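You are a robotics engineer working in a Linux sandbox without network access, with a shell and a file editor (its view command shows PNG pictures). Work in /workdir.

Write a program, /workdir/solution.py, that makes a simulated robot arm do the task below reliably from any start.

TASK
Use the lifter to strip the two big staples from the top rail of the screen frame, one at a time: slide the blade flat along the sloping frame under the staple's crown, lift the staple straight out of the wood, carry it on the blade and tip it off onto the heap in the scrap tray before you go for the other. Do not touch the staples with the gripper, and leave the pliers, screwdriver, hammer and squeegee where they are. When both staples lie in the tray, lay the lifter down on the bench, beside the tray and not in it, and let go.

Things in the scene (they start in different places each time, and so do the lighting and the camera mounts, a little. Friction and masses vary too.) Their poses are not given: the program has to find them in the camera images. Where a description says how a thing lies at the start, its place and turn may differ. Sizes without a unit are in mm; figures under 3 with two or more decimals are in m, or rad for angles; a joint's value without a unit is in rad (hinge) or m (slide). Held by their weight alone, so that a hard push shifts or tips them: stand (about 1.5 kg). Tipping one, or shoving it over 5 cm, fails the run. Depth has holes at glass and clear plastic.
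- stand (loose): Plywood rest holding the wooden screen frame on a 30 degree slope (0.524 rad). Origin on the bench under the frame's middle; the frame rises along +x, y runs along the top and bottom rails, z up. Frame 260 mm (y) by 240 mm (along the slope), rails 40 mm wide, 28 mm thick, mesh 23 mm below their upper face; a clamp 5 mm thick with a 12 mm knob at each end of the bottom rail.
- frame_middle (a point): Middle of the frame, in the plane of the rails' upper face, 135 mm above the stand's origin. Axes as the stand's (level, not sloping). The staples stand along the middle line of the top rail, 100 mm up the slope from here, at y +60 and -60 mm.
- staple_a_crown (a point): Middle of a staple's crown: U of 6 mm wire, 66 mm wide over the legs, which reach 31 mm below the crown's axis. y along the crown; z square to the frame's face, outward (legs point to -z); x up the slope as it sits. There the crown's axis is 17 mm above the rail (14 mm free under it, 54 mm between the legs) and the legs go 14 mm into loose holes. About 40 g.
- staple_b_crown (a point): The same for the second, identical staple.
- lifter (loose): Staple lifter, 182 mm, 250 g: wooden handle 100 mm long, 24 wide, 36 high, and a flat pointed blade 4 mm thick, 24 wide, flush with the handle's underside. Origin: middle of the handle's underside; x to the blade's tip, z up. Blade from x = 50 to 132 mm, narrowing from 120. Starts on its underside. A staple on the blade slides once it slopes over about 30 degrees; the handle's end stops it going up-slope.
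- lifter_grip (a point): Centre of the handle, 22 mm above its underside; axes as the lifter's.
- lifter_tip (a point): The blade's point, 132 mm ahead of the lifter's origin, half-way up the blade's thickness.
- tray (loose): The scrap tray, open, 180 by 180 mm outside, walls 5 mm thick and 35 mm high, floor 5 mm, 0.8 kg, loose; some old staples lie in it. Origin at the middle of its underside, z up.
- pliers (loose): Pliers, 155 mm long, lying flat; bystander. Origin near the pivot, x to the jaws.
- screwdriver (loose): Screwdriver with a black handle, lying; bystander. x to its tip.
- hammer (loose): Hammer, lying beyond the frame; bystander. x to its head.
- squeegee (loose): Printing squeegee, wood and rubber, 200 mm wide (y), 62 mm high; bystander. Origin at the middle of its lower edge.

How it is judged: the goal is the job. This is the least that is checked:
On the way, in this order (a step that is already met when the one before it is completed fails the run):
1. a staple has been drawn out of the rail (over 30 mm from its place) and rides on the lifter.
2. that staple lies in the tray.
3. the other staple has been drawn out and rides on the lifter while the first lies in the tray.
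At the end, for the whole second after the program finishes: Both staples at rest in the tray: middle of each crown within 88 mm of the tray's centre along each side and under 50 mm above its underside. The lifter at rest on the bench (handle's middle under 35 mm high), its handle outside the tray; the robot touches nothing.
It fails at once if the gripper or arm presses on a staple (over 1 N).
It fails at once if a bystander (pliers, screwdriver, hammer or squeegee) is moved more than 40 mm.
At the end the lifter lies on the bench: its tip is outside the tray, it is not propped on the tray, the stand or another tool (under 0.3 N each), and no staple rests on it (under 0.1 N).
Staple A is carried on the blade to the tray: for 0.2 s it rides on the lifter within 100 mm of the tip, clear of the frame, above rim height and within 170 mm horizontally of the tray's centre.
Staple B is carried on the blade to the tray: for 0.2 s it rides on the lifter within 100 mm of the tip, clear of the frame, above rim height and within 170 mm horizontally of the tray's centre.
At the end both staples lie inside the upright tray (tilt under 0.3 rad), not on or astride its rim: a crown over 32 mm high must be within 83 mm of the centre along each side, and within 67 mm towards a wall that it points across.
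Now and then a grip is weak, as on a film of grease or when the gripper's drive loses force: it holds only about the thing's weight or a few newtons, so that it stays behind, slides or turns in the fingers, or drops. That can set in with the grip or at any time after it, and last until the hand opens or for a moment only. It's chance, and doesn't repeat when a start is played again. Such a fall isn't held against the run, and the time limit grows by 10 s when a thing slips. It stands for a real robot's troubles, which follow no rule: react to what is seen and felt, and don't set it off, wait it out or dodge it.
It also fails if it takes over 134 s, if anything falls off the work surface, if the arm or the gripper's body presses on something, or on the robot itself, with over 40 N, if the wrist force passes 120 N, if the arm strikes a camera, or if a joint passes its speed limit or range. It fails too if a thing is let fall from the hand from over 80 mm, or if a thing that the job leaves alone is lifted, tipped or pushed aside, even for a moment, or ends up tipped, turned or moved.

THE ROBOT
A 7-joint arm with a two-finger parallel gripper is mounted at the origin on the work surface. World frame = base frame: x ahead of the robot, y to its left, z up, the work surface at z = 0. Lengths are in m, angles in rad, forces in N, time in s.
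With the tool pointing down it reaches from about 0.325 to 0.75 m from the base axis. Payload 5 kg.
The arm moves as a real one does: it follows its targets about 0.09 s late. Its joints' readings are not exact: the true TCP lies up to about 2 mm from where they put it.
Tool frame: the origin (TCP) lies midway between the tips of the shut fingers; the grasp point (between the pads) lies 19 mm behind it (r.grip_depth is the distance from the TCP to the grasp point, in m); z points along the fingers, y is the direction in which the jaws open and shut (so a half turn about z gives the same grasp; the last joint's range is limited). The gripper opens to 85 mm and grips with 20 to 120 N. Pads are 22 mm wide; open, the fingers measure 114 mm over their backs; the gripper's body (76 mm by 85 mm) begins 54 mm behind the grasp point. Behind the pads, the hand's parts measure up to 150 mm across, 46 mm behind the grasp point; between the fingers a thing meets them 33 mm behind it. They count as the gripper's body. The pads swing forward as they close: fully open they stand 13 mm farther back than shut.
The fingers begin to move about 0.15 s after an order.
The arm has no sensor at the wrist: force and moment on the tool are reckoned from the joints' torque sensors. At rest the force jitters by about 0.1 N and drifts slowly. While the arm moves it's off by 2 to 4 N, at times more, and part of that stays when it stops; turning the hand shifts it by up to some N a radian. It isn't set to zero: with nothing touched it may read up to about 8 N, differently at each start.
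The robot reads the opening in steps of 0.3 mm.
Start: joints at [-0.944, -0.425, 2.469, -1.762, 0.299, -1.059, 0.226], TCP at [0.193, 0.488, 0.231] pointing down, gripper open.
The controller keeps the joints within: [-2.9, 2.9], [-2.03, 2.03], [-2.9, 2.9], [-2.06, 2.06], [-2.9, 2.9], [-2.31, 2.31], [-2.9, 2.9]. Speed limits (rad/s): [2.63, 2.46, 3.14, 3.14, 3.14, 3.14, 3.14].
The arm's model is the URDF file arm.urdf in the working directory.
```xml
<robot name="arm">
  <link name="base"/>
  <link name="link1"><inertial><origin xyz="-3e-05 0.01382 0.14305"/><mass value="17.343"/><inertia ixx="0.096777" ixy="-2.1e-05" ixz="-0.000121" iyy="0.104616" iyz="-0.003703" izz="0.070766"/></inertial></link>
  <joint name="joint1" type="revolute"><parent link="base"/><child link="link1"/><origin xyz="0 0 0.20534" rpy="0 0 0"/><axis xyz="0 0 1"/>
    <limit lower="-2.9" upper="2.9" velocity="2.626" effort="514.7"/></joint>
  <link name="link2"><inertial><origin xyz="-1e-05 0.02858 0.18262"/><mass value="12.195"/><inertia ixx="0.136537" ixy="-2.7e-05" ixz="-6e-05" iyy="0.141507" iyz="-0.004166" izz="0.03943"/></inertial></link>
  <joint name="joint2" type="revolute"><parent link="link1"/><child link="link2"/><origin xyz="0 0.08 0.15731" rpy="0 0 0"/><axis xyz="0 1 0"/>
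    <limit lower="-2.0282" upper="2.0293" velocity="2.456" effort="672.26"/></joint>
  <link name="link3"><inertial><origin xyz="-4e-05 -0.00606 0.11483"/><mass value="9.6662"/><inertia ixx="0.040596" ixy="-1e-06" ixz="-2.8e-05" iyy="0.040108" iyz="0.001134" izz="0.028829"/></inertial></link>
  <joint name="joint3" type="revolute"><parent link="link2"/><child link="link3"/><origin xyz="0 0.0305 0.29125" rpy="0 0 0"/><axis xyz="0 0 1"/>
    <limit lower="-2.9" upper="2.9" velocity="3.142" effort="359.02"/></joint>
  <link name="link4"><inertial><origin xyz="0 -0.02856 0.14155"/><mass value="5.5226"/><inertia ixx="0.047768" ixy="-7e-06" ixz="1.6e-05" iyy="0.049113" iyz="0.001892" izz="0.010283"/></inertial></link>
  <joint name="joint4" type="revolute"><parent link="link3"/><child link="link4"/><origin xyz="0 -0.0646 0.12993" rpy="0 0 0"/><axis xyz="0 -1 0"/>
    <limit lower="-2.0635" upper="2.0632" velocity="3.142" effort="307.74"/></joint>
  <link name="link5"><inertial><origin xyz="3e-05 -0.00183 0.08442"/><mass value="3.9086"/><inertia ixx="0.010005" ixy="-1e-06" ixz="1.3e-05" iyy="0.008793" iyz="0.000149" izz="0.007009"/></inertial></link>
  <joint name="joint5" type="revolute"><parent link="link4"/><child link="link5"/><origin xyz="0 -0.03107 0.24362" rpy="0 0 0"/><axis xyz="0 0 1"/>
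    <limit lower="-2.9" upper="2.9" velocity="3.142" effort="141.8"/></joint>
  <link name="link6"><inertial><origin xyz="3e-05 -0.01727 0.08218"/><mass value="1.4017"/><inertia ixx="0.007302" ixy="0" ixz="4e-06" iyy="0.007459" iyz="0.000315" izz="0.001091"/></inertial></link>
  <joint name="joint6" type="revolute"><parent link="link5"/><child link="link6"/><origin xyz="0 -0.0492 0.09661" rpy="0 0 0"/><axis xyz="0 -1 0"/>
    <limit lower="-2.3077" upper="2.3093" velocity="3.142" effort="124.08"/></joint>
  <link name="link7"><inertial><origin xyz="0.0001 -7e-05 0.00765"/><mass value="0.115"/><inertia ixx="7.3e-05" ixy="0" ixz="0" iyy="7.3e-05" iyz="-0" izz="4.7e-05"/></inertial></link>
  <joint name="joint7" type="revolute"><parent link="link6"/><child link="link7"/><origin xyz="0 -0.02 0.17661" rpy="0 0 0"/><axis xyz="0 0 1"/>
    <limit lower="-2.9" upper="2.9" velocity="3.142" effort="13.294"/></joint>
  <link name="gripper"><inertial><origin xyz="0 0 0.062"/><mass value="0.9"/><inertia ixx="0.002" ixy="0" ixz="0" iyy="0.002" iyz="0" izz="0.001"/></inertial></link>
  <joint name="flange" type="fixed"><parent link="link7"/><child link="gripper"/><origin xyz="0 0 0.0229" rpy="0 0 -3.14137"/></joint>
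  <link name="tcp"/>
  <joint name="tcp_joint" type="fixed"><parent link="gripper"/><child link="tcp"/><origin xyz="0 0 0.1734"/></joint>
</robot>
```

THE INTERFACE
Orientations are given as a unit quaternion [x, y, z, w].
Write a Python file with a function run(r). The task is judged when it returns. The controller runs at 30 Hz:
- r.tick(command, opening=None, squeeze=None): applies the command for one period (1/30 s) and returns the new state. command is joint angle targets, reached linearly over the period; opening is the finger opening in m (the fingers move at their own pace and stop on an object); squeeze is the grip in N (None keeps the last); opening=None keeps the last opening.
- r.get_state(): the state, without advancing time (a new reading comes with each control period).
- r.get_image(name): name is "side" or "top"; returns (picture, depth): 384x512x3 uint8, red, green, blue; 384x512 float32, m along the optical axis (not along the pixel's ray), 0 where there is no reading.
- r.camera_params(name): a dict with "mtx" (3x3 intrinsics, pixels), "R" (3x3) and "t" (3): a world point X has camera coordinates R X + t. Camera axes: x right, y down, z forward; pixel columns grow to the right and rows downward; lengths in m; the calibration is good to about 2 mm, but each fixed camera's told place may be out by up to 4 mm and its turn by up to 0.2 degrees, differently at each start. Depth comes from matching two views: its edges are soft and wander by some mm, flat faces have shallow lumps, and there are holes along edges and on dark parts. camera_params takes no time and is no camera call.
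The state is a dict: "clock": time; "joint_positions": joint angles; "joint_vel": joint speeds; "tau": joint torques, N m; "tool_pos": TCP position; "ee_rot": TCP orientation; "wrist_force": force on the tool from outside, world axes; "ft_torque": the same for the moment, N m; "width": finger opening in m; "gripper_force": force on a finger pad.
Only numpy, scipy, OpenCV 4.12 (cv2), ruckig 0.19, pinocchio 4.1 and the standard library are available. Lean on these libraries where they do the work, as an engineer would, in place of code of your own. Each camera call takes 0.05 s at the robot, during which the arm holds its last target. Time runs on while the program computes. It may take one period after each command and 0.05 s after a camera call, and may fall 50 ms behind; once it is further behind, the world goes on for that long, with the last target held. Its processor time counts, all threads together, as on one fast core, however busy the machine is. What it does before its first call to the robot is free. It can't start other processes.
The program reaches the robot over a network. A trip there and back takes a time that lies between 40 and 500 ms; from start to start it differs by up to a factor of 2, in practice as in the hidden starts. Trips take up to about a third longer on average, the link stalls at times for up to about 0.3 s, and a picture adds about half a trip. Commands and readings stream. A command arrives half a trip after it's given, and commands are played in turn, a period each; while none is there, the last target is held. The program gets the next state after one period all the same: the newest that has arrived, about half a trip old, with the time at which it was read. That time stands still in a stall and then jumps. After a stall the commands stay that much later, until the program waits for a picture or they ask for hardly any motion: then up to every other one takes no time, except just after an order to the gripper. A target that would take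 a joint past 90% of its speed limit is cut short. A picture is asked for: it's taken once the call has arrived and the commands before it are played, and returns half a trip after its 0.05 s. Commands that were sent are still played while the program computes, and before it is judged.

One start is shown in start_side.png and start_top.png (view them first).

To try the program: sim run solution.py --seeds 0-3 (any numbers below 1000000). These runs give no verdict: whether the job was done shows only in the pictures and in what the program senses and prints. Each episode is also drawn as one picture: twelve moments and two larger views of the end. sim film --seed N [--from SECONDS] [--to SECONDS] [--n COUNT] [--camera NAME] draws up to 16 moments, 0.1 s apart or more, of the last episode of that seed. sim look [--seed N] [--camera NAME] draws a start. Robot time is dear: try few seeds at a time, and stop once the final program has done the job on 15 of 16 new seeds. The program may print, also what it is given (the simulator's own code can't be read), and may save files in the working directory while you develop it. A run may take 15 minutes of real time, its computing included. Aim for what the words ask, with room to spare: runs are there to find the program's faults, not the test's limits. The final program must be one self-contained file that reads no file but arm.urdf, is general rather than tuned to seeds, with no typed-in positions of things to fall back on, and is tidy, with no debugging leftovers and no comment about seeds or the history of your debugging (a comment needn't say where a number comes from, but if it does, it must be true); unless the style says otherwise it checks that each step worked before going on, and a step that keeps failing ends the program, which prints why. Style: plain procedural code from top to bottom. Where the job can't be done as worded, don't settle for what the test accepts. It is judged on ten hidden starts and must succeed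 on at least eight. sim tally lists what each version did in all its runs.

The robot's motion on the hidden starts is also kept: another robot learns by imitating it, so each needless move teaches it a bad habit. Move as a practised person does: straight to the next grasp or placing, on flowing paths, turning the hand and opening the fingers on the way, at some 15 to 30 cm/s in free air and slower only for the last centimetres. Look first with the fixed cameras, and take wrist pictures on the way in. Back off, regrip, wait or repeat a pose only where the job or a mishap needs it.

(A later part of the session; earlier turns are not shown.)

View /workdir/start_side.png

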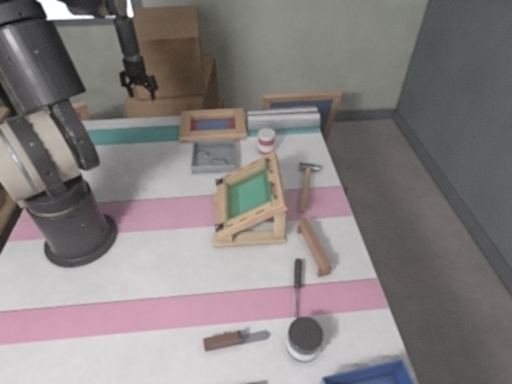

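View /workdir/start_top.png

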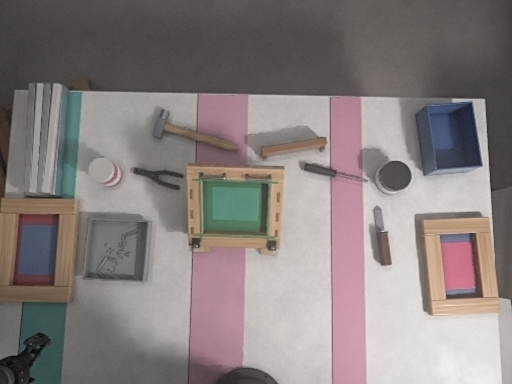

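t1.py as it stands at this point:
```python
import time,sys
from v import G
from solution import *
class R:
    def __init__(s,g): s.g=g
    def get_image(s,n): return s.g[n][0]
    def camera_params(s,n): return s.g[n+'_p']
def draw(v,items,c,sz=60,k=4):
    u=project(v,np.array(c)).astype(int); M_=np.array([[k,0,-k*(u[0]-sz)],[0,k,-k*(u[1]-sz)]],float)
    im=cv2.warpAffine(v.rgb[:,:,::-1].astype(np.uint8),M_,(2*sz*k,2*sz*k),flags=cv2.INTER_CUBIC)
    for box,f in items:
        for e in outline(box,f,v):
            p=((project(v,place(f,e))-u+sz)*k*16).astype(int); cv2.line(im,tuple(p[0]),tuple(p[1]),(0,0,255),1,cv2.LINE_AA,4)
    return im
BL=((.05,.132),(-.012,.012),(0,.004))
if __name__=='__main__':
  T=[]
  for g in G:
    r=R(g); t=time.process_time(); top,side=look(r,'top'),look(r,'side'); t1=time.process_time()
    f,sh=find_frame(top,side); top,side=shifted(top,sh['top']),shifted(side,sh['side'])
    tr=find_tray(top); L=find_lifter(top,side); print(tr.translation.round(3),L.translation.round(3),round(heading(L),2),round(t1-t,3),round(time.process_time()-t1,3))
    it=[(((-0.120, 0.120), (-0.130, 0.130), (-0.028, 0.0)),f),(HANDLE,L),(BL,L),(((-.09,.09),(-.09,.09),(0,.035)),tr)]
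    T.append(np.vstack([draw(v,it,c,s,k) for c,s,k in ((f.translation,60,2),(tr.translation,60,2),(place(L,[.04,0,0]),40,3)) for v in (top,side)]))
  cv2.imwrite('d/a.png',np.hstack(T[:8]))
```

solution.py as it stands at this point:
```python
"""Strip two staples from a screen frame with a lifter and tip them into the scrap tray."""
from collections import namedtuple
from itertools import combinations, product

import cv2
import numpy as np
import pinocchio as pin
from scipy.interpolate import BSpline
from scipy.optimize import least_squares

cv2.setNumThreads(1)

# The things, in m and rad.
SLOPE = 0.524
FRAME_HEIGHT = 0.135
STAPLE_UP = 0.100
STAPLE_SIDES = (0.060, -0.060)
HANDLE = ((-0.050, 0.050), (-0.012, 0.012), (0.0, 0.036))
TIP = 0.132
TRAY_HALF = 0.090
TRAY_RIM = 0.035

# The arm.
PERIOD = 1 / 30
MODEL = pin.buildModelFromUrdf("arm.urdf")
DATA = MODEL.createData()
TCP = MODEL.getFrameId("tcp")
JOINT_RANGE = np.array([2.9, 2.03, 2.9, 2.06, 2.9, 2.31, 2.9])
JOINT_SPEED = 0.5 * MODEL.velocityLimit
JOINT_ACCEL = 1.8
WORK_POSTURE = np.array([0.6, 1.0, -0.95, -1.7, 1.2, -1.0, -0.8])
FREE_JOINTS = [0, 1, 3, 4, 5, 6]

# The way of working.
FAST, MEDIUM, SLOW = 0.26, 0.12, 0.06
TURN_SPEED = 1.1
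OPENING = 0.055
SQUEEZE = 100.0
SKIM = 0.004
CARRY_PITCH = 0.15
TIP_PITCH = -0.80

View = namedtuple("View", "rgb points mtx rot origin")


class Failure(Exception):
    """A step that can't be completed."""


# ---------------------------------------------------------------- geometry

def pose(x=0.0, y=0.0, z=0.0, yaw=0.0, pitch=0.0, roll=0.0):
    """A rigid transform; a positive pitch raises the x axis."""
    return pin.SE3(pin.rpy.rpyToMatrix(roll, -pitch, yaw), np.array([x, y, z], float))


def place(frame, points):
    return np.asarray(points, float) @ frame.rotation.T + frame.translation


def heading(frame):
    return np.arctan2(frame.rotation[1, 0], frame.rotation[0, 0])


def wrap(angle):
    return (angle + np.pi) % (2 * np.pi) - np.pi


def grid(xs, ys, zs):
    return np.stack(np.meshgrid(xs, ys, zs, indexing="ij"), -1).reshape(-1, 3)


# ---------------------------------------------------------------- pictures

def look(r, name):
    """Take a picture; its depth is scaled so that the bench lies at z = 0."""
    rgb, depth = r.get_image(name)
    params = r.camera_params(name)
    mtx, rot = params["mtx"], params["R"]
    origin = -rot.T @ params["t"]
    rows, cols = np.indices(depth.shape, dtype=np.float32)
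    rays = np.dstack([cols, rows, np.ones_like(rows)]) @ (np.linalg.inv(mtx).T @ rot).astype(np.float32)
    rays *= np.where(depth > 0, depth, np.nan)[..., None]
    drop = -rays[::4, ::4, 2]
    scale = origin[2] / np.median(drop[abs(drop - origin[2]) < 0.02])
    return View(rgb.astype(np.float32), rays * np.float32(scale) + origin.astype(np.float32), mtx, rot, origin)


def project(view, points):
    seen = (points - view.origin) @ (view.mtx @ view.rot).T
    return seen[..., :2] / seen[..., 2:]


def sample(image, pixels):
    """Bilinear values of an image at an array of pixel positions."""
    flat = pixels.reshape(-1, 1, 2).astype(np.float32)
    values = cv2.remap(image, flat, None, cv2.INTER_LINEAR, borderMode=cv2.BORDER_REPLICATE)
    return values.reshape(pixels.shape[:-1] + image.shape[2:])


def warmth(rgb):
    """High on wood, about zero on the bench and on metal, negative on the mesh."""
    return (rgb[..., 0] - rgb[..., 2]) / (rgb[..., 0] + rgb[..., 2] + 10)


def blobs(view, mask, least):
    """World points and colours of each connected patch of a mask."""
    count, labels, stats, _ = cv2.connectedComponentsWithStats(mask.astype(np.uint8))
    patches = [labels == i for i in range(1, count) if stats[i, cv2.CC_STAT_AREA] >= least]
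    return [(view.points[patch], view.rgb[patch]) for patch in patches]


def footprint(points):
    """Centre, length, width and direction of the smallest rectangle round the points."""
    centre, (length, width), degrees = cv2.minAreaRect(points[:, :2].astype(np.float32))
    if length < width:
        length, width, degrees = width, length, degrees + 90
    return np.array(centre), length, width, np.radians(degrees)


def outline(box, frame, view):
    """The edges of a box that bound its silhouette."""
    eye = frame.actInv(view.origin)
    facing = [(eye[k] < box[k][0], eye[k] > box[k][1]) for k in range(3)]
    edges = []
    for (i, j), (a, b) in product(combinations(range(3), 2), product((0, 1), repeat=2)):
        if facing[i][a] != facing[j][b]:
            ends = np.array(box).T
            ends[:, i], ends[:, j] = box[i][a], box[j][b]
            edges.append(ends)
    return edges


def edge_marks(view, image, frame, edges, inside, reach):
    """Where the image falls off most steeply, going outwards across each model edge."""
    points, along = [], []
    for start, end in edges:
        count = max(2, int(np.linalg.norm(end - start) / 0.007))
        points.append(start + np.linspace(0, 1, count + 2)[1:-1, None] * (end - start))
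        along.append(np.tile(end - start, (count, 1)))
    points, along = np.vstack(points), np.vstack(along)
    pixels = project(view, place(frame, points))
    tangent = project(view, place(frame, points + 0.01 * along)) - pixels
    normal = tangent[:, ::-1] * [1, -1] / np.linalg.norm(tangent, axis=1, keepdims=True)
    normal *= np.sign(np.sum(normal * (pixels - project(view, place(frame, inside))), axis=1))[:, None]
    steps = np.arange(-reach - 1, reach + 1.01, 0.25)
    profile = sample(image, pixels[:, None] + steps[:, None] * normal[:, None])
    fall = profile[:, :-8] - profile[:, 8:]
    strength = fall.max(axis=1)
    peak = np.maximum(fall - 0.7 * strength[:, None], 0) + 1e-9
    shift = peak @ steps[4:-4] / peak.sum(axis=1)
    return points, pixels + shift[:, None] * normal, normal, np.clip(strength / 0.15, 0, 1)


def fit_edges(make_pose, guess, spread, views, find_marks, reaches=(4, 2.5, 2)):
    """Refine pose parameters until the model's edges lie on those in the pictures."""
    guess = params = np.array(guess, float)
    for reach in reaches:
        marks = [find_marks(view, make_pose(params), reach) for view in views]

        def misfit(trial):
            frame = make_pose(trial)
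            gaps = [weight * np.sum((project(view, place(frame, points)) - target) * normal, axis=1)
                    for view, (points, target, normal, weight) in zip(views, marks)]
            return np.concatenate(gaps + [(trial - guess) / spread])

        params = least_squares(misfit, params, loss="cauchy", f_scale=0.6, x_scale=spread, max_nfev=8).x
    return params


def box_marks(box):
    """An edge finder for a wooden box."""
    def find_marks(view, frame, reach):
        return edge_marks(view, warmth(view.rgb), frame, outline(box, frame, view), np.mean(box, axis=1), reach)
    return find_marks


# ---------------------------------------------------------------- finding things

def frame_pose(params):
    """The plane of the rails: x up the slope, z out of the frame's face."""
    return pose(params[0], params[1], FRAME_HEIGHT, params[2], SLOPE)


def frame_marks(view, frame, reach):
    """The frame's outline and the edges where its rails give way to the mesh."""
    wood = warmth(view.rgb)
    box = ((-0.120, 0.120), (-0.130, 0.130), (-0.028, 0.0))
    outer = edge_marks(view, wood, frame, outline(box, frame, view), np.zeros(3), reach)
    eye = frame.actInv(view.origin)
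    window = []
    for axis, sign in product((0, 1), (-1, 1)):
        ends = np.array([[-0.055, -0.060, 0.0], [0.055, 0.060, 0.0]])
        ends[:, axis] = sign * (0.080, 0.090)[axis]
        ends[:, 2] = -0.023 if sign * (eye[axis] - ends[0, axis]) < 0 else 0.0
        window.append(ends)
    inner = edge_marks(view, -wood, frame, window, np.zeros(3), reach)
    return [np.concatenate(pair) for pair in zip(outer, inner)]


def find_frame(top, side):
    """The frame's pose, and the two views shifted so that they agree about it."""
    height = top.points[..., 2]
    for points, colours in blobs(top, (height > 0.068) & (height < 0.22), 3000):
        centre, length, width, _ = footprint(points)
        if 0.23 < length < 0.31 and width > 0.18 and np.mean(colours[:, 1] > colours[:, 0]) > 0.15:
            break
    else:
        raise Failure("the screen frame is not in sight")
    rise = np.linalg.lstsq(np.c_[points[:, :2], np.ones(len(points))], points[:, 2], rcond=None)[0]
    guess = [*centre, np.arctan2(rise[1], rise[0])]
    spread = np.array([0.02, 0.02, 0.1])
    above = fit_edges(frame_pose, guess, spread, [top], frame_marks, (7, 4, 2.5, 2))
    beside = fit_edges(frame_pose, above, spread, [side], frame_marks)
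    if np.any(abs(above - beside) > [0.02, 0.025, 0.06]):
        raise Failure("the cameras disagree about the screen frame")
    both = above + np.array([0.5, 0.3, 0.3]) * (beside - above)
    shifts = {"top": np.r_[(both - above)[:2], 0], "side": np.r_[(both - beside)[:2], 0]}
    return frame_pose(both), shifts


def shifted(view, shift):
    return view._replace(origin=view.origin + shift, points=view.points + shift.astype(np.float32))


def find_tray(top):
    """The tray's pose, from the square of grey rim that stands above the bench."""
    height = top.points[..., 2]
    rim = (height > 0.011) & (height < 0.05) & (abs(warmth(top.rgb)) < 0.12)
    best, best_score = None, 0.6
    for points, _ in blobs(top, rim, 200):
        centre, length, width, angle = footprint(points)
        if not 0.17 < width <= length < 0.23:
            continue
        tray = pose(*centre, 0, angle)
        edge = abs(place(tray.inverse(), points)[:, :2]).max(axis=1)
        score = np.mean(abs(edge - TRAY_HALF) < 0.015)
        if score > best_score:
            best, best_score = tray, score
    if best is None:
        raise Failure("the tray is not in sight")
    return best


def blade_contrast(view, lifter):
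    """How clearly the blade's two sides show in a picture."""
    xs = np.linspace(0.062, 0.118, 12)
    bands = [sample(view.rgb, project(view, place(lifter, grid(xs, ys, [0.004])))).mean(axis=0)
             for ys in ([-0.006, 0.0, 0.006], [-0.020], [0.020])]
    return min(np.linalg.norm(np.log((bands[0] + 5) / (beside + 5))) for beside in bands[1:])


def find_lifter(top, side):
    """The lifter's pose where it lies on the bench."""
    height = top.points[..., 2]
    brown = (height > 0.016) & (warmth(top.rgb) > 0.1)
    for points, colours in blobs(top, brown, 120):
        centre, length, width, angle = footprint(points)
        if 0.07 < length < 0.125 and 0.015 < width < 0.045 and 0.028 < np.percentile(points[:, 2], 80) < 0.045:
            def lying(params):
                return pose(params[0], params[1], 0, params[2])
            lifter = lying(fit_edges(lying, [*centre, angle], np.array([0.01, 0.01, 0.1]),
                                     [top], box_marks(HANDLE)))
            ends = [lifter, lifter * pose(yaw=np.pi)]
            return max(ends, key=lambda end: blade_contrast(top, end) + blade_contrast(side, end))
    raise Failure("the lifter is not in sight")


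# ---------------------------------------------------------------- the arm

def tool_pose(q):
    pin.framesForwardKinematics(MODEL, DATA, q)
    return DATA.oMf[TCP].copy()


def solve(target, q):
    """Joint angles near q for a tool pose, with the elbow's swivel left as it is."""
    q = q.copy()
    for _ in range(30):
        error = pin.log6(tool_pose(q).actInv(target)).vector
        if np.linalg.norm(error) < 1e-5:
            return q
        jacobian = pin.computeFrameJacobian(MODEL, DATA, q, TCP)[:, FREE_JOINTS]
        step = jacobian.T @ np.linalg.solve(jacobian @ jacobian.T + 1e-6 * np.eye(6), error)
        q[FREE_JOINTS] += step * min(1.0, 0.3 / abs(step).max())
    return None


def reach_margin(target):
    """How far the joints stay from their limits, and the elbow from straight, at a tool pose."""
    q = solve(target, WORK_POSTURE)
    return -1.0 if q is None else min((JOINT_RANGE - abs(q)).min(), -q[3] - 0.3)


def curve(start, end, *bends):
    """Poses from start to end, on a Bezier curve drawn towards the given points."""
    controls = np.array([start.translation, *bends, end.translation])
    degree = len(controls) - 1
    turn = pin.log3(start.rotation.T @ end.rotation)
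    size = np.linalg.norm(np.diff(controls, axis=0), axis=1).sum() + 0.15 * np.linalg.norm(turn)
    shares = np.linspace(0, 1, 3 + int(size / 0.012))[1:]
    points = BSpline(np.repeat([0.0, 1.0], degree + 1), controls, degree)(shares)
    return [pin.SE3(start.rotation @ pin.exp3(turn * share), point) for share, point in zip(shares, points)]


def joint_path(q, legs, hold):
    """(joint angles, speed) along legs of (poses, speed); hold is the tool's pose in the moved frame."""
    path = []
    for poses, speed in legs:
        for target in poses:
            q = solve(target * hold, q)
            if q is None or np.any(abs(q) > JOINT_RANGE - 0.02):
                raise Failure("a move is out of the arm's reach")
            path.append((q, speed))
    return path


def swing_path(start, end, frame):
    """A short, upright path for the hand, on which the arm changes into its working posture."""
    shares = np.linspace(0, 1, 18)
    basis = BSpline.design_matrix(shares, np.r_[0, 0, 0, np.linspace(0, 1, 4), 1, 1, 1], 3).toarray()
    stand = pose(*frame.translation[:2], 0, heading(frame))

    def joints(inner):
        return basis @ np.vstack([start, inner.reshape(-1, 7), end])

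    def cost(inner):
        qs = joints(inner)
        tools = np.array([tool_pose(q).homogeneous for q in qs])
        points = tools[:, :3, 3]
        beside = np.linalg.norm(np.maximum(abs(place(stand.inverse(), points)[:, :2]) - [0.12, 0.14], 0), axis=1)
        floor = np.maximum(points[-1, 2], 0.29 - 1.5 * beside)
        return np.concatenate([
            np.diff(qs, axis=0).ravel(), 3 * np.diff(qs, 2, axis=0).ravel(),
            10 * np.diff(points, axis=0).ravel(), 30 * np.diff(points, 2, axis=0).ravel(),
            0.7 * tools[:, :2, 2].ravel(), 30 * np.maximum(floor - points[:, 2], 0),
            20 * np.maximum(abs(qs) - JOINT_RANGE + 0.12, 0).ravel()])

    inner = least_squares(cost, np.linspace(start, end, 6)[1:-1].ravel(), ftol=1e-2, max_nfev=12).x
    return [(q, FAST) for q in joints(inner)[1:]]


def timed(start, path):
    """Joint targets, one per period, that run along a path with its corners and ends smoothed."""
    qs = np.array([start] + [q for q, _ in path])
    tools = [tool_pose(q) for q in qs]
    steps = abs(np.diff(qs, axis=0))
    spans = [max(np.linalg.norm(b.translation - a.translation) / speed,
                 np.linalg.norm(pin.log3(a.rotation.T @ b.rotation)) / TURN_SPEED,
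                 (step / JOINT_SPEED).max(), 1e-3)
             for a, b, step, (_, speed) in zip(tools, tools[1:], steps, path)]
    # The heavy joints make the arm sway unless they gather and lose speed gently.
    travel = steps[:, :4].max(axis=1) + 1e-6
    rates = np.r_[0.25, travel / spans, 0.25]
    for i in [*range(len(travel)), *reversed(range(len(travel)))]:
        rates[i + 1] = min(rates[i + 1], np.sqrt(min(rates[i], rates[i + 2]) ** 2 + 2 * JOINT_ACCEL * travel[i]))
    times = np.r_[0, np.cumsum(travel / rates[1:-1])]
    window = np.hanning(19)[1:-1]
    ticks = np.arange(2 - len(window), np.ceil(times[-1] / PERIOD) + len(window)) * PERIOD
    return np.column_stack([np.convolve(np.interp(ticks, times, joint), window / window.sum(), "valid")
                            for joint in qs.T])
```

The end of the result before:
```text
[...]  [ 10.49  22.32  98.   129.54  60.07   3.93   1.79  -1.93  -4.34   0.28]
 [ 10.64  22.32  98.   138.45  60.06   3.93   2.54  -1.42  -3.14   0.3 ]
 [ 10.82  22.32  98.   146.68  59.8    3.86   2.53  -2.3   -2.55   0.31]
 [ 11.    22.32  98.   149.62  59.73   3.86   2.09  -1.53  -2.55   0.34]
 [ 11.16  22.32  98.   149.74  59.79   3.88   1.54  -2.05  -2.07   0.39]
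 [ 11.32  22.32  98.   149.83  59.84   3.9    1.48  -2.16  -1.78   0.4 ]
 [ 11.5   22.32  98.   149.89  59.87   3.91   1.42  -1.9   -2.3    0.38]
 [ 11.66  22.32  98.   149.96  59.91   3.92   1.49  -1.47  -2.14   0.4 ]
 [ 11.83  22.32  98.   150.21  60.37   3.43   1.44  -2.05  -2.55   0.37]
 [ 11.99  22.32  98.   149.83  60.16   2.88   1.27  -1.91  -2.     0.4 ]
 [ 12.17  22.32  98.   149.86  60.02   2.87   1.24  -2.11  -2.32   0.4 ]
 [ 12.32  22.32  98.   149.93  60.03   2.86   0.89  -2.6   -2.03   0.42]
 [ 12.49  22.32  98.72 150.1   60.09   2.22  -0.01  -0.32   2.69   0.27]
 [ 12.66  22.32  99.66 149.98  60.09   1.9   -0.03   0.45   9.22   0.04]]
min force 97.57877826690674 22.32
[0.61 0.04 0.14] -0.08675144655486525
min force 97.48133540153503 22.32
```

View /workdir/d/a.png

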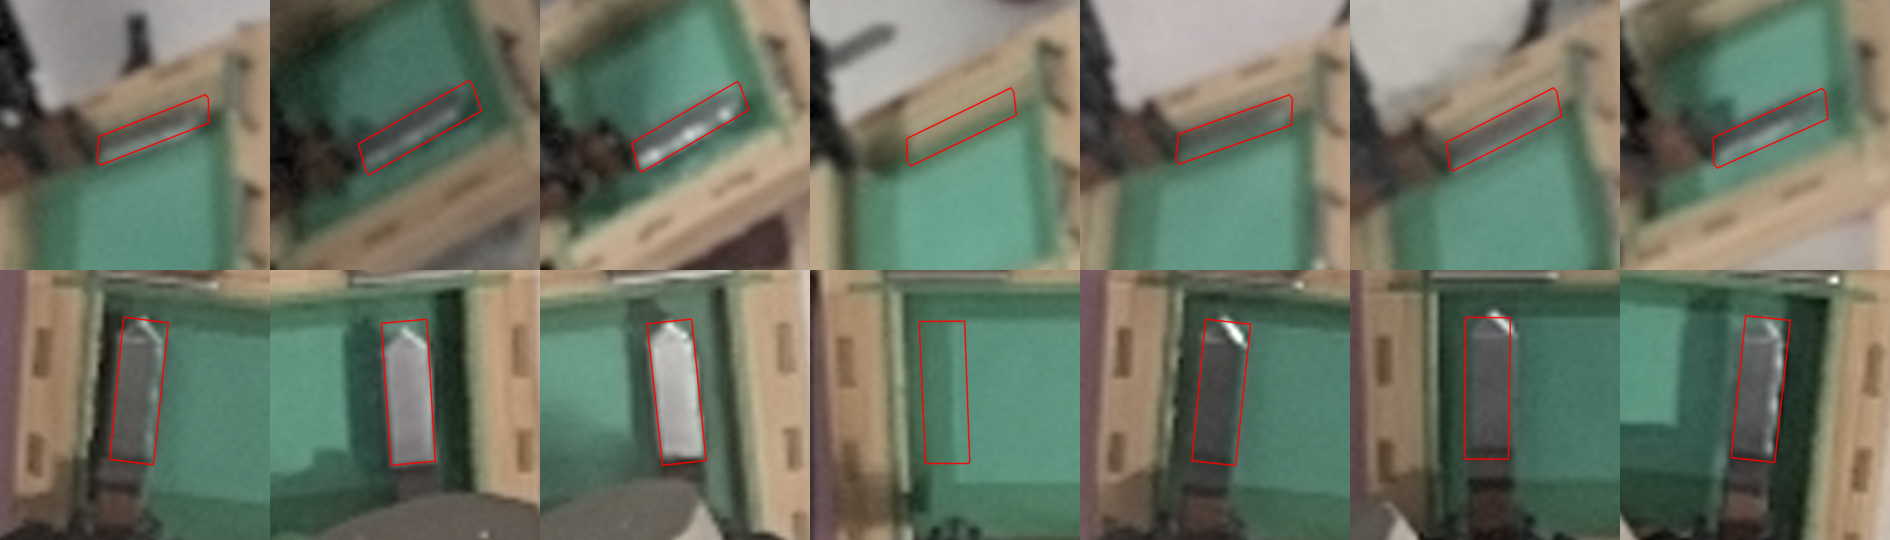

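```bash
cd /workdir; cp solution.py old1.py; sed -i 's/from solution import/from old1 import/' t1.py; python3 - <<'E'
s=open('solution.py').read()
head=s[:s.index('# The things, in m')]
geo=s[s.index('# ---------------------------------------------------------------- geometry'):s.index('def box_marks')]
fr=s[s.index('# ---------------------------------------------------------------- finding things'):s.index('def blade_contrast')]
arm=s[s.index('# ---------------------------------------------------------------- the arm'):]
head=head.replace("from itertools import combinations, product\n","from itertools import combinations, product\nfrom types import SimpleNamespace\n")
head=head.replace('''tray."""''','''tray.

Poses are pinocchio SE3 transforms. Moves are planned for the lifter; job.hold is the tool's pose
in the lifter's frame. Steps that can go wrong return a word for the trouble, or None.
"""''')
const='''# The things, in m and rad.
SLOPE = 0.524
FRAME_HEIGHT = 0.135
STAPLE_UP = 0.100
STAPLE_SIDES = (0.060, -0.060)
CROWN_HEIGHT = 0.017
HANDLE_HEIGHT = 0.036
HANDLE_WIDTH = 0.024
WOOD_ENDS = (-0.050, 0.043)  # a grey ferrule covers the rest of the handle
TIP = 0.132
TRAY_HALF = 0.090

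# The arm. It works with the elbow swung out to the left, which lets the hand come close enough
# to the base for the slope and far enough out for the tray.
PERIOD = 1 / 30
MODEL = pin.buildModelFromUrdf("arm.urdf")
DATA = MODEL.createData()
TCP = MODEL.getFrameId("tcp")
JOINT_RANGE = np.array([2.9, 2.03, 2.9, 2.06, 2.9, 2.31, 2.9])
JOINT_SPEED = 0.5 * MODEL.velocityLimit
JOINT_ACCEL = 1.8
WORK_POSTURE = np.array([0.6, 1.0, -0.95, -1.7, 1.2, -1.0, -0.8])
FREE_JOINTS = [0, 1, 3, 4, 5, 6]

# The way of working.
FAST, MEDIUM, SLOW = 0.27, 0.15, 0.07
TURN_SPEED = 1.1
OPENING = 0.055
SQUEEZE, LIGHT_SQUEEZE = 100.0, 20.0
GRIP_AHEAD, GRIP_HEIGHT, GRIP_LEAN = 0.015, 0.026, 0.08  # near the lifter's point of balance
SKIM = 0.005  # midway in the blade's room between the rail and the crown
TIP_PITCH = -0.80
TRIES = 4

View = namedtuple("View", "rgb points mtx rot origin")


class Failure(Exception):
    """A step that can't be completed."""


'''
geo=geo.replace('''def wrap(angle):
    return (angle + np.pi) % (2 * np.pi) - np.pi
''','''def wrap(angle):
    return (angle + np.pi) % (2 * np.pi) - np.pi


def above(frame, height):
    """The point straight above a frame's origin."""
    return frame.translation + [0, 0, height]


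def raised(frame, height):
    return pin.SE3(frame.rotation, above(frame, height))
''')
geo=geo.replace('''def look(r, name):
    """Take a picture; its depth is scaled so that the bench lies at z = 0."""
    rgb, depth = r.get_image(name)
    params = r.camera_params(name)
    mtx, rot = params["mtx"], params["R"]
    origin = -rot.T @ params["t"]
''','''def look(job, name):
    """Take a picture; its depth is scaled so that the bench lies at z = 0."""
    rgb, depth = job.r.get_image(name)
    params = job.r.camera_params(name)
    mtx, rot = params["mtx"], params["R"]
    origin = job.shifts[name] - rot.T @ params["t"]
''')
geo=geo.replace('''def blobs(''','''def steel(view, before):
    """1 where bare metal has come to cover a coloured background, 0 where that still shows."""
    now, then = [(rgb[..., ::2] - rgb[..., 1:2]) / (rgb.sum(axis=-1, keepdims=True) + 15)
                 for rgb in (view.rgb, before.rgb)]
    power = (then * then).sum(axis=-1)
    return np.clip((power - (now * then).sum(axis=-1)) / (power + 0.025 ** 2), 0, 1)


def brightening(view, before):
    return np.log((view.rgb.sum(axis=-1) + 30) / (before.rgb.sum(axis=-1) + 30))


def blobs(''')
geo=geo.replace('''def fit_edges(make_pose, guess, spread, views, find_marks, reaches=(4, 2.5, 2)):
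    """Refine pose parameters until the model's edges lie on those in the pictures."""''','''def fit_edges(make_pose, guess, spread, view, find_marks, reaches=(4, 2.5, 2)):
    """Refine pose parameters until the model's edges lie on those in the picture."""''')
geo=geo.replace('''        marks = [find_marks(view, make_pose(params), reach) for view in views]

        def misfit(trial):
            frame = make_pose(trial)
            gaps = [weight * np.sum((project(view, place(frame, points)) - target) * normal, axis=1)
                    for view, (points, target, normal, weight) in zip(views, marks)]
            return np.concatenate(gaps + [(trial - guess) / spread])
''','''        points, target, normal, weight = find_marks(view, make_pose(params), reach)

        def misfit(trial):
            gaps = np.sum((project(view, place(make_pose(trial), points)) - target) * normal, axis=1)
            return np.r_[weight * gaps, (trial - guess) / spread]
''')
i=fr.index('def find_frame'); j=fr.index('def find_tray')
fr=fr[:i]+'''def find_frame(top, side):
    """The frame's pose, and for each camera the shift that makes it agree with that pose."""
    height = top.points[..., 2]
    for points, colours in blobs(top, (height > 0.068) & (height < 0.22), 3000):
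        centre, length, width, _ = footprint(points)
        if 0.23 < length < 0.33 and width > 0.18 and np.mean(colours[:, 1] > colours[:, 0]) > 0.15:
            break
    else:
        raise Failure("the screen frame is not in sight")
    rise = np.linalg.lstsq(np.c_[points[:, :2], np.ones(len(points))], points[:, 2], rcond=None)[0]
    yaw = np.arctan2(rise[1], rise[0])
    # The top rail's end face shows from above, which puts the patch's middle too far up the slope.
    guess = place(pose(*centre, 0, yaw), [-0.015, 0, 0])[:2]
    spread = np.array([0.02, 0.02, 0.1])
    by_top = fit_edges(frame_pose, [*guess, yaw], spread, top, frame_marks, (6, 4, 2.5, 2))
    by_side = fit_edges(frame_pose, by_top, spread, side, frame_marks)
    if np.any(abs(by_top - by_side) > [0.02, 0.025, 0.07]):
        raise Failure("the cameras disagree about the screen frame")
    both = by_top + np.array([0.5, 0.3, 0.3]) * (by_side - by_top)
    return frame_pose(both), {"top": np.r_[(both - by_top)[:2], 0], "side": np.r_[(both - by_side)[:2], 0]}


'''+fr[j:]
fr+='''def tray_gap(tray, points):
    """How far points lie outside the tray, seen from above."""
    return np.linalg.norm(np.maximum(abs(place(tray.inverse(), points)[..., :2]) - TRAY_HALF, 0), axis=-1)


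def wood_marks(view, frame, reach):
    """The outline of the handle's wooden part, whose middle is the frame's origin."""
    half = (WOOD_ENDS[1] - WOOD_ENDS[0]) / 2
    box = ((-half, half), (-HANDLE_WIDTH / 2, HANDLE_WIDTH / 2), (0.0, HANDLE_HEIGHT))
    return edge_marks(view, warmth(view.rgb), frame, outline(box, frame, view), np.mean(box, axis=1), reach)


def blade_contrast(view, lifter):
    """How clearly a strip stands out from both its sides where the blade should be."""
    xs = np.linspace(0.062, 0.118, 12)
    bands = [sample(view.rgb, project(view, place(lifter, grid(xs, ys, [0.004])))).mean(axis=0)
             for ys in ([-0.006, 0.0, 0.006], [-0.021], [0.021])]
    return min(np.linalg.norm(np.log((bands[0] + 5) / (beside + 5))) for beside in bands[1:])


def find_lifter(job, top, side, rise):
    """The lifter's pose and how it lies: "flat" on the bench, on its "side" there, or "propped".

    rise is an image of heights above whatever else is known to be there. Unless the lifter lies
    flat, the pose is that of an upright lifter with the same upper face. None if it isn't seen.
    """
    for points, colours in blobs(top, rise > 0.015, 100):
        centre, length, width, yaw = footprint(points)
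        if (0.075 < length < 0.135 and 0.012 < width < 0.06 and np.median(warmth(colours)) > 0.045
                and np.median(points[:, 2]) < 0.24):
            break
    else:
        return None
    local = place(pose(*centre, 0, yaw).inverse(), points)
    ridge = local[(abs(local[:, 0]) < 0.4 * length) & (abs(local[:, 1]) < 0.006)]
    climb, level = np.polyfit(ridge[:, 0], ridge[:, 2], 1)
    if level < 0.044 and abs(climb) < 0.13 and tray_gap(job.tray, points).min() > 0:
        lie = "flat" if level > 0.028 else "side"
        lifter = pose(*centre, 0 if lie == "flat" else HANDLE_WIDTH - HANDLE_HEIGHT, yaw)
    else:
        lie = "propped"
        lifter = pose(*centre, level, yaw, np.arctan(climb))
        if abs(job.frame.actInv(lifter.translation)[:2]).max() < 0.12:
            normal = lifter.rotation.T @ job.frame.rotation[:, 2]
            lifter = lifter * pose(roll=np.arctan2(-normal[1], normal[2]))
        lifter = lifter * pose(z=-HANDLE_HEIGHT)
    if lie == "flat":
        fit = fit_edges(lambda p: pose(p[0], p[1], 0, p[2]), [*centre, yaw], np.array([0.01, 0.01, 0.1]),
                        top, wood_marks)
        lifter = pose(fit[0], fit[1], 0, fit[2])
    ends = [lifter * pose(yaw=turn) * pose(-np.mean(WOOD_ENDS)) for turn in (0, np.pi)]
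    return max(ends, key=lambda end: blade_contrast(top, end) + blade_contrast(side, end)), lie


def survey(job, top, side):
    """Find the frame and the tray, and keep the pictures to compare later ones with."""
    job.frame, shifts = find_frame(top, side)
    for name, view in (("top", top), ("side", side)):
        job.shifts[name] = job.shifts[name] + shifts[name]
        job.before[name] = view._replace(origin=view.origin + shifts[name],
                                         points=view.points + shifts[name].astype(np.float32))
    job.tray = find_tray(job.before["top"])
    job.tray_view = job.before["side"]


def forget_lifter(job, lifter):
    """Paint bare bench over the lifter in the kept top picture."""
    top = job.before["top"]
    corners = project(top, place(lifter, grid([-0.065, TIP + 0.01], [-0.028, 0.028], [0, HANDLE_HEIGHT])))
    mask = np.zeros(top.rgb.shape[:2], np.uint8)
    cv2.fillConvexPoly(mask, cv2.convexHull(corners.astype(np.int32)), 1)
    bare = (mask > 0) & ~(top.points[..., 2] > 0.06) & (tray_gap(job.tray, top.points) != 0)
    top.points[bare, 2] = 0
    top.rgb[bare] = np.median(top.rgb[::4, ::4][abs(top.points[::4, ::4, 2]) < 0.01], axis=0)


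# ---------------------------------------------------------------- checks by eye

def blade_line(view, metal, lifter, axis):
    """Offset and slope of the blade's image, read along the lifter's y (1) or z (2) axis, and its clarity."""
    xs, offsets = np.arange(0.062, 0.113, 0.003), np.arange(-40, 41) / 1000
    points = grid(xs, offsets, [0.003]) if axis == 1 else grid(xs, [0], offsets + 0.003)
    across = cv2.blur(sample(metal, project(view, place(lifter, points))).reshape(len(xs), -1), (19, 3))
    band = across[:, 20:-20] - (across[:, :-40] + across[:, 40:]) / 2
    strength = band.max(axis=1)
    peak = np.maximum(band - 0.6 * strength[:, None], 0) + 1e-9
    slope, offset = np.polyfit(xs - xs.mean(), peak @ offsets[20:-20] / peak.sum(axis=1), 1)
    return offset, slope, np.median(strength)


def blade_offset(job, lifter):
    """Where the blade is seen over the frame, in the lifter's expected frame; None if it has slipped."""
    side, top = look(job, "side"), look(job, "top")
    metal = steel(top, job.before["top"])
    across, _, top_clarity = blade_line(top, metal, lifter, 1)
    up, pitch, side_clarity = blade_line(side, steel(side, job.before["side"]), lifter * pose(y=across), 2)
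    xs = np.arange(TIP - 0.035, TIP + 0.035, 0.001)
    along = sample(metal, project(top, place(lifter, grid(xs, [across], [up + 0.003]))))
    ahead = xs[np.argmax(np.cumsum(along - 0.4))] - TIP
    print('blade', np.round([ahead * 1000, across * 1000, up * 1000, pitch, top_clarity, side_clarity], 2))
    if min(top_clarity, side_clarity) < 0.2 or abs(pitch) > 0.1 or abs(up) > 0.0085 or abs(ahead) > 0.02:
        return None
    return np.array([ahead, across, up])


def staple_on_blade(job, top, lifter):
    """Whether a wire sticks out from the side of the blade."""
    xs, ys = np.arange(0.031, 0.135, 0.003), np.arange(0.018, 0.031, 0.003)
    metal = steel(top, job.before["top"])
    scores = []
    for sign in (1, -1):
        strip = sample(metal, project(top, place(lifter, grid(xs, sign * ys, [0.007])))).reshape(len(xs), -1)
        scores.append((strip[3:-3] - np.maximum(strip[:-6], strip[6:])).mean(axis=1).max())
    print('on blade', np.round(scores, 2))
    return max(scores) > 0.1


def crown_contrast(job, top, y):
    """How much greyer than the rail the ends of a staple's crown look."""
    crown = grid([STAPLE_UP], y + np.r_[-28:-18:3, 19:29:3] / 1000, [CROWN_HEIGHT])
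    wire, wood = [warmth(sample(top.rgb, project(top, place(job.frame, crown + [up, 0, 0])))).mean()
                  for up in (0, 0.017)]
    return wood - wire


def new_wire_in_tray(job, view, before, lifter, least):
    """Whether new thin lines cover at least that area of the tray's floor."""
    change = cv2.GaussianBlur(brightening(view, before), (0, 0), 0.6)
    kernel = np.ones((5, 5), np.uint8)
    lines = np.maximum(cv2.morphologyEx(change, cv2.MORPH_TOPHAT, kernel),
                       cv2.morphologyEx(change, cv2.MORPH_BLACKHAT, kernel))
    hidden = ((view.points[..., 2] > 0.045) | (before.points[..., 2] > 0.045)).astype(np.uint8)
    blade = project(view, place(lifter, grid([0, TIP], [-0.012, 0.012], [0, 0.004])))
    cv2.fillConvexPoly(hidden, cv2.convexHull(blade.astype(np.int32)), 1)
    lines[cv2.dilate(hidden, np.ones((7, 7), np.uint8)) > 0] = 0
    cell = 0.003
    ticks = np.arange(-21, 22) * cell
    floor = np.sort(sample(lines, project(view, place(job.tray, grid(ticks, ticks, [0.01])))))
    strong = floor[-int(least / cell ** 2)]
    print('tray', strong, np.median(floor[floor > 0]))
    return strong > 0.045 and strong > 2.8 * np.median(floor[floor > 0])


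def lifter_is_missing(side, lifter):
    """Whether the camera sees bare bench where the handle should lie."""
    pixels = project(side, place(lifter, grid(np.linspace(-0.04, 0.03, 8), [0], [HANDLE_HEIGHT / 2])))
    return np.mean(sample(side.points, pixels)[:, 2] < 0.008) > 0.7


'''
arm=arm.replace('''    """Poses from start to end, on a Bezier curve drawn towards the given points."""''','''    """Poses from start to end, on a Bezier curve drawn towards the given points.

    On a bent curve the turning is done early, so that the last stretch is a plain approach.
    """''').replace('''    return [pin.SE3(start.rotation @ pin.exp3(turn * share), point) for share, point in zip(shares, points)]''','''    turned = np.sin(shares * np.pi / 2) if bends else shares
    return [pin.SE3(start.rotation @ pin.exp3(turn * share), point) for share, point in zip(turned, points)]''')
arm+='''

def here(job):
    """Where the lifter should be, by the arm's last target."""
    return tool_pose(job.q) * job.hold.inverse()


def holding(job):
    return job.r.get_state()["width"] > 0.6 * HANDLE_WIDTH


def play(job, path, opening=None, bump=None, watch_grip=False, press_on=False):
    """Run along a joint path. Brake on a jump in force over bump, or if the watched grip gives way.

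    With press_on, a grip that weakens is reported only at the end, unless the lifter drops.
    """
    targets = timed(job.q, path)
    start, forces, trouble = tool_pose(job.q).translation, [], None
    index, rate, braking = 0.0, 1.0, False
    while index < len(targets) - 1 and rate > 0:
        index = min(index + rate, len(targets) - 1)
        job.q = np.array([np.interp(index, range(len(targets)), joint) for joint in targets.T])
        state = job.r.tick(job.q, opening)
        if forces or np.linalg.norm(state["tool_pos"] - start) > 0.006:
            forces.append(state["wrist_force"])
        if watch_grip and not holding(job):
            trouble, braking = "the lifter dropped", True
        elif bump and len(forces) > 5 and np.linalg.norm(
                np.median(forces[-3:], axis=0) - np.median(forces[-30:-3], axis=0)) > bump:
            trouble, braking = BUMP, True
        elif watch_grip and not trouble and state["gripper_force"] < 0.6 * SQUEEZE:
            trouble, braking = "the grip weakened", not press_on
        if braking:
            rate -= 0.125
    return trouble


def move(job, legs, **watch):
    return play(job, joint_path(job.q, legs, job.hold), **watch)


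def swing_to(job, target, clearance, legs=(), **watch):
    """Rise straight up by the clearance, swing over to the target and go on along the legs."""
    start = here(job)
    path = joint_path(job.q, [(curve(start, raised(start, clearance)), FAST)], job.hold) if clearance > 0 else []
    end = solve(target * job.hold, WORK_POSTURE)
    if end is None:
        raise Failure("a move is out of the arm's reach")
    path += swing_path(path[-1][0] if path else job.q, end, job.frame)
    return play(job, path + joint_path(end, legs, job.hold), **watch)


def work_fingers(job, opening, squeeze, done):
    """Give an order to the gripper and stand still until done(state); False if that doesn't come."""
    return any(done(job.r.tick(job.q, opening, squeeze)) for _ in range(50))


def close_hand(job):
    """Close gently, then squeeze; whether the handle is held firmly across its width."""
    work_fingers(job, 0.0, LIGHT_SQUEEZE, lambda state: state["width"] < OPENING - 0.004)
    firm = work_fingers(job, 0.0, SQUEEZE, lambda state: state["gripper_force"] > 0.6 * SQUEEZE)
    return firm and abs(job.r.get_state()["width"] - HANDLE_WIDTH) < 0.004


def open_hand(job):
    if not work_fingers(job, OPENING, None, lambda state: state["width"] > HANDLE_HEIGHT + 0.002):
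        raise Failure("the hand doesn't open")


# ---------------------------------------------------------------- taking up and laying down the lifter

def grip_pose(job, ahead=GRIP_AHEAD, height=GRIP_HEIGHT, lean=GRIP_LEAN, turn=0.0):
    """The tool's pose in the lifter's frame."""
    return pose(ahead, 0, height, pitch=-lean) * pose(yaw=turn, roll=np.pi) * pose(z=job.r.grip_depth)


def hand_fits(top, tool):
    """Whether the arm reaches a tool pose with nothing in the way of the open hand."""
    x, y, z = place(tool.inverse(), top.points[top.points[..., 2] > 0.014]).T
    fingers = (z < 0) & (z > -0.05) & (abs(x) < 0.015) & (abs(y) > 0.028) & (abs(y) < 0.046)
    body = (z < -0.048) & (z > -0.25) & (abs(x) < 0.043) & (abs(y) < np.where(z > -0.12, 0.079, 0.05))
    return np.sum(fingers | body) < 8 and reach_margin(tool) > 0.06


def grasp(job, lifter, clearance):
    """Go to the lifter, opening on the way, and close the hand on it."""
    over, near = lifter * pose(z=0.08), lifter * pose(z=0.02)
    legs = [(curve(over, near), MEDIUM), (curve(near, lifter), SLOW)]
    if swing_to(job, over, clearance, legs, opening=OPENING, bump=15.0):
        return False
    return close_hand(job)


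def free_spot(job, beside_tray):
    """The handiest clear place on the bench for the lifter."""
    top, start, cell = job.before["top"], here(job), 0.01
    xs, ys = np.arange(0.1, 0.85, cell), np.arange(-0.65, 0.65, cell)
    pixels = project(top, grid(xs, ys, [0]).reshape(len(xs), len(ys), 3))
    height = sample(cv2.medianBlur(np.nan_to_num(top.points[..., 2], nan=1.0), 5), pixels)
    light = sample(top.rgb, pixels).sum(axis=-1)
    taken = (abs(height) > 0.011) | (light < 0.35 * np.median(light))
    taken |= tray_gap(job.tray, grid(xs, ys, [0])).reshape(taken.shape) == 0
    low_room, high_room = [cell * cv2.distanceTransform((~mask).astype(np.uint8), cv2.DIST_L2, 5)
                           for mask in (taken, height > 0.06)]
    spots = grid(np.arange(0.2, 0.62, 0.015), np.arange(-0.5, 0.5, 0.015), np.arange(-1.6, 1.61, 0.2))
    along = np.array([-0.05, 0.015, 0.075, TIP])
    axis = spots[:, None, :2] + along[:, None] * np.c_[np.cos(spots[:, 2]), np.sin(spots[:, 2])][:, None]
    rows, cols = np.rint((axis - [xs[0], ys[0]]) / cell).astype(int).transpose(2, 0, 1)
    clear = np.all((low_room[rows, cols] > [0.045, 0.06, 0.045, 0.04])
                   & (high_room[rows, cols] > [0.07, 0.12, 0.08, 0.06]), axis=1)
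    spots, axis = spots[clear], axis[clear]
    cost = np.linalg.norm(spots[:, :2] - start.translation[:2], axis=1)
    cost += 0.12 * abs(wrap(spots[:, 2] - heading(start)))
    if beside_tray:
        cost += 2 * tray_gap(job.tray, np.dstack([axis, np.zeros(axis.shape[:2])])).mean(axis=1)
    for x, y, yaw in spots[np.argsort(cost)[:600]]:
        spot = pose(x, y, 0, yaw)
        if all(reach_margin(raised(spot, up) * job.hold) > 0.12 for up in (0, 0.1)):
            return spot
    raise Failure("there is no free place on the bench for the lifter")


def set_down(job, spot, slipped):
    """Carry the lifter to a spot and let go; False if it is lost on the way.

    A lifter that has slipped may hang low or nose down. It is held lightly and brought in
    backwards, so that the bench turns it level, and it is let go a little higher.
    """
    start = here(job)
    reach = min(1.0, np.linalg.norm((spot.translation - start.translation)[:2]) / 0.15)
    arc = max(start.translation[2], 0.12) * reach
    if slipped:
        end = raised(spot, 0.008)
        near = end * pose(0.07 * reach, 0, max(0.1 * reach, min(0.05, start.translation[2] - 0.008)))
        bends = above(start, 0.08 * reach), above(near, arc)
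    else:
        end, near = raised(spot, 0.001), raised(spot, 0.025)
        bends = above(start, 0.02 * reach), above(near, 0.8 * arc)
    legs = [(curve(start, near, *bends), FAST), (curve(near, end), SLOW)]
    if slipped:
        move(job, legs[:1], bump=12.0)
        job.r.tick(job.q, 0.0, LIGHT_SQUEEZE)
        move(job, [(curve(here(job), end), SLOW)], bump=20.0)
    else:
        move(job, legs, bump=12.0)
    kept = holding(job)
    if kept and here(job).translation[2] > 0.06:
        raise Failure("something is in the way of laying the lifter down")
    open_hand(job)
    return kept


def step_aside(job, bearing):
    """Take the hand out of the top camera's way."""
    target = pose(0.45 * np.cos(bearing), 0.45 * np.sin(bearing), 0.26, bearing / 2)
    swing_to(job, target, np.clip(0.2 - here(job).translation[2], 0.04, 0.1))


def look_for_lifter(job, all_round):
    """Step aside and find the lifter; all_round, from far enough to find the frame and tray anew."""
    x, y, _ = here(job).translation
    job.hold = grip_pose(job)
    for bearing in ([] if all_round or y > 0.1 else [np.arctan2(y, x) + 0.7]) + [1.3]:
        step_aside(job, bearing)
        top, side = look(job, "top"), look(job, "side")
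        before = job.before["top"]
        rise = (top.points[..., 2] - before.points[..., 2]) * (brightening(top, before) < -0.15)
        found = find_lifter(job, top, side, rise)
        if found:
            if all_round and found[1] != "propped":
                survey(job, top, side)
                forget_lifter(job, found[0])
            return *found, top
    raise Failure("the lifter is lost from sight")


def shift_lifter(job, lifter, top, beside_tray):
    """Take the lifter from an awkward place, by any grip there is room for, to the open bench."""
    for lean, ahead, turn in product((0, -0.35, 0.35, -0.7, 0.7), (0.0, -0.03, 0.025), (0, np.pi)):
        hold = grip_pose(job, ahead, HANDLE_HEIGHT - 0.003, lean, turn)
        if hand_fits(top, lifter * hold) and reach_margin(lifter * pose(z=0.08) * hold) > 0.06:
            break
    else:
        raise Failure("the lifter lies where the hand can't get at it")
    job.hold = hold
    grasp(job, lifter, 0)
    if not holding(job):
        open_hand(job)
        return False
    spot = raised(free_spot(job, beside_tray), 0.004)
    over = raised(spot, 0.1)
    swing_to(job, over, 0.1, [(curve(over, spot), SLOW)], bump=20.0)
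    kept = holding(job) and here(job).translation[2] < 0.04
    open_hand(job)
    return kept


def fetch_lifter(job, all_round):
    """Find the lifter wherever it has gone and take it in the working grip."""
    for _ in range(TRIES):
        open_hand(job)
        lifter, lie, top = look_for_lifter(job, all_round)
        if lie == "side":
            raise Failure("the lifter has fallen on its side, where the hand can't take it for work")
        if lie == "flat" and abs(heading(lifter)) < 1.8 and hand_fits(top, lifter * job.hold):
            if grasp(job, lifter, 0):
                return
        else:
            shift_lifter(job, lifter, top, False)
    raise Failure("the lifter can't be gripped")


def regrip(job, all_round):
    """After trouble: set the lifter down and take it afresh, looking first if its place is in doubt."""
    fell_far = not holding(job) and here(job).translation[2] > 0.1
    if holding(job):
        spot = free_spot(job, False)
        if set_down(job, spot, True) and not all_round:
            move(job, [(curve(here(job), spot), SLOW)])
            if close_hand(job):
                return
    fetch_lifter(job, all_round or fell_far)


def put_away(job, trouble):
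    """Lay the lifter down beside the tray, let go and see that it lies there."""
    spot = free_spot(job, True)
    if holding(job) and set_down(job, spot, trouble is not None):
        move(job, [(curve(here(job), raised(here(job), 0.08)), MEDIUM)])
        if not lifter_is_missing(look(job, "side"), spot):
            return
    for _ in range(TRIES):
        open_hand(job)
        lifter, lie, top = look_for_lifter(job, True)
        gaps = tray_gap(job.tray, place(lifter, grid([-0.05, 0.04, TIP], [0], [0])))
        if lie != "propped" and 0.025 < gaps.min() < 0.1:
            return
        shift_lifter(job, lifter, top, True)
    raise Failure("the lifter can't be laid down beside the tray")


# ---------------------------------------------------------------- stripping a staple

def draw_staple(job, y):
    """Slide the blade under a staple and lift it out. Returns (whether it came out, trouble)."""
    start = here(job)
    hover = job.frame * pose(STAPLE_UP - 0.040 - TIP, y, 0.016)
    near = hover * pose(z=0.02)
    rise = 0.06 + max(0.0, near.translation[2] - start.translation[2])
    if np.linalg.norm(near.translation - start.translation) < 0.15:
        legs = [(curve(start, near), MEDIUM)]
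    else:
        legs = [(curve(start, near, above(start, rise), above(near, 0.11)), FAST)]
    trouble = move(job, legs + [(curve(near, hover), SLOW)], bump=12.0, watch_grip=True)
    if trouble:
        return False, trouble
    offset = blade_offset(job, hover)
    if offset is None:
        return False, "the lifter has shifted in the fingers"

    # The pictures are about as exact as the arm is, so each gets its say on the blade's height.
    line = job.frame * pose(-TIP, y, SKIM) * pose(*(-offset * [1.0, 1.0, 0.6]))
    entry, under = line * pose(STAPLE_UP - 0.022), line * pose(STAPLE_UP + 0.045)
    trouble = move(job, [(curve(hover, entry), SLOW), (curve(entry, under), SLOW)], bump=6.5, watch_grip=True)
    return False, trouble
'''
open('part.py','w').write(head+const+geo+fr+arm)
E
```

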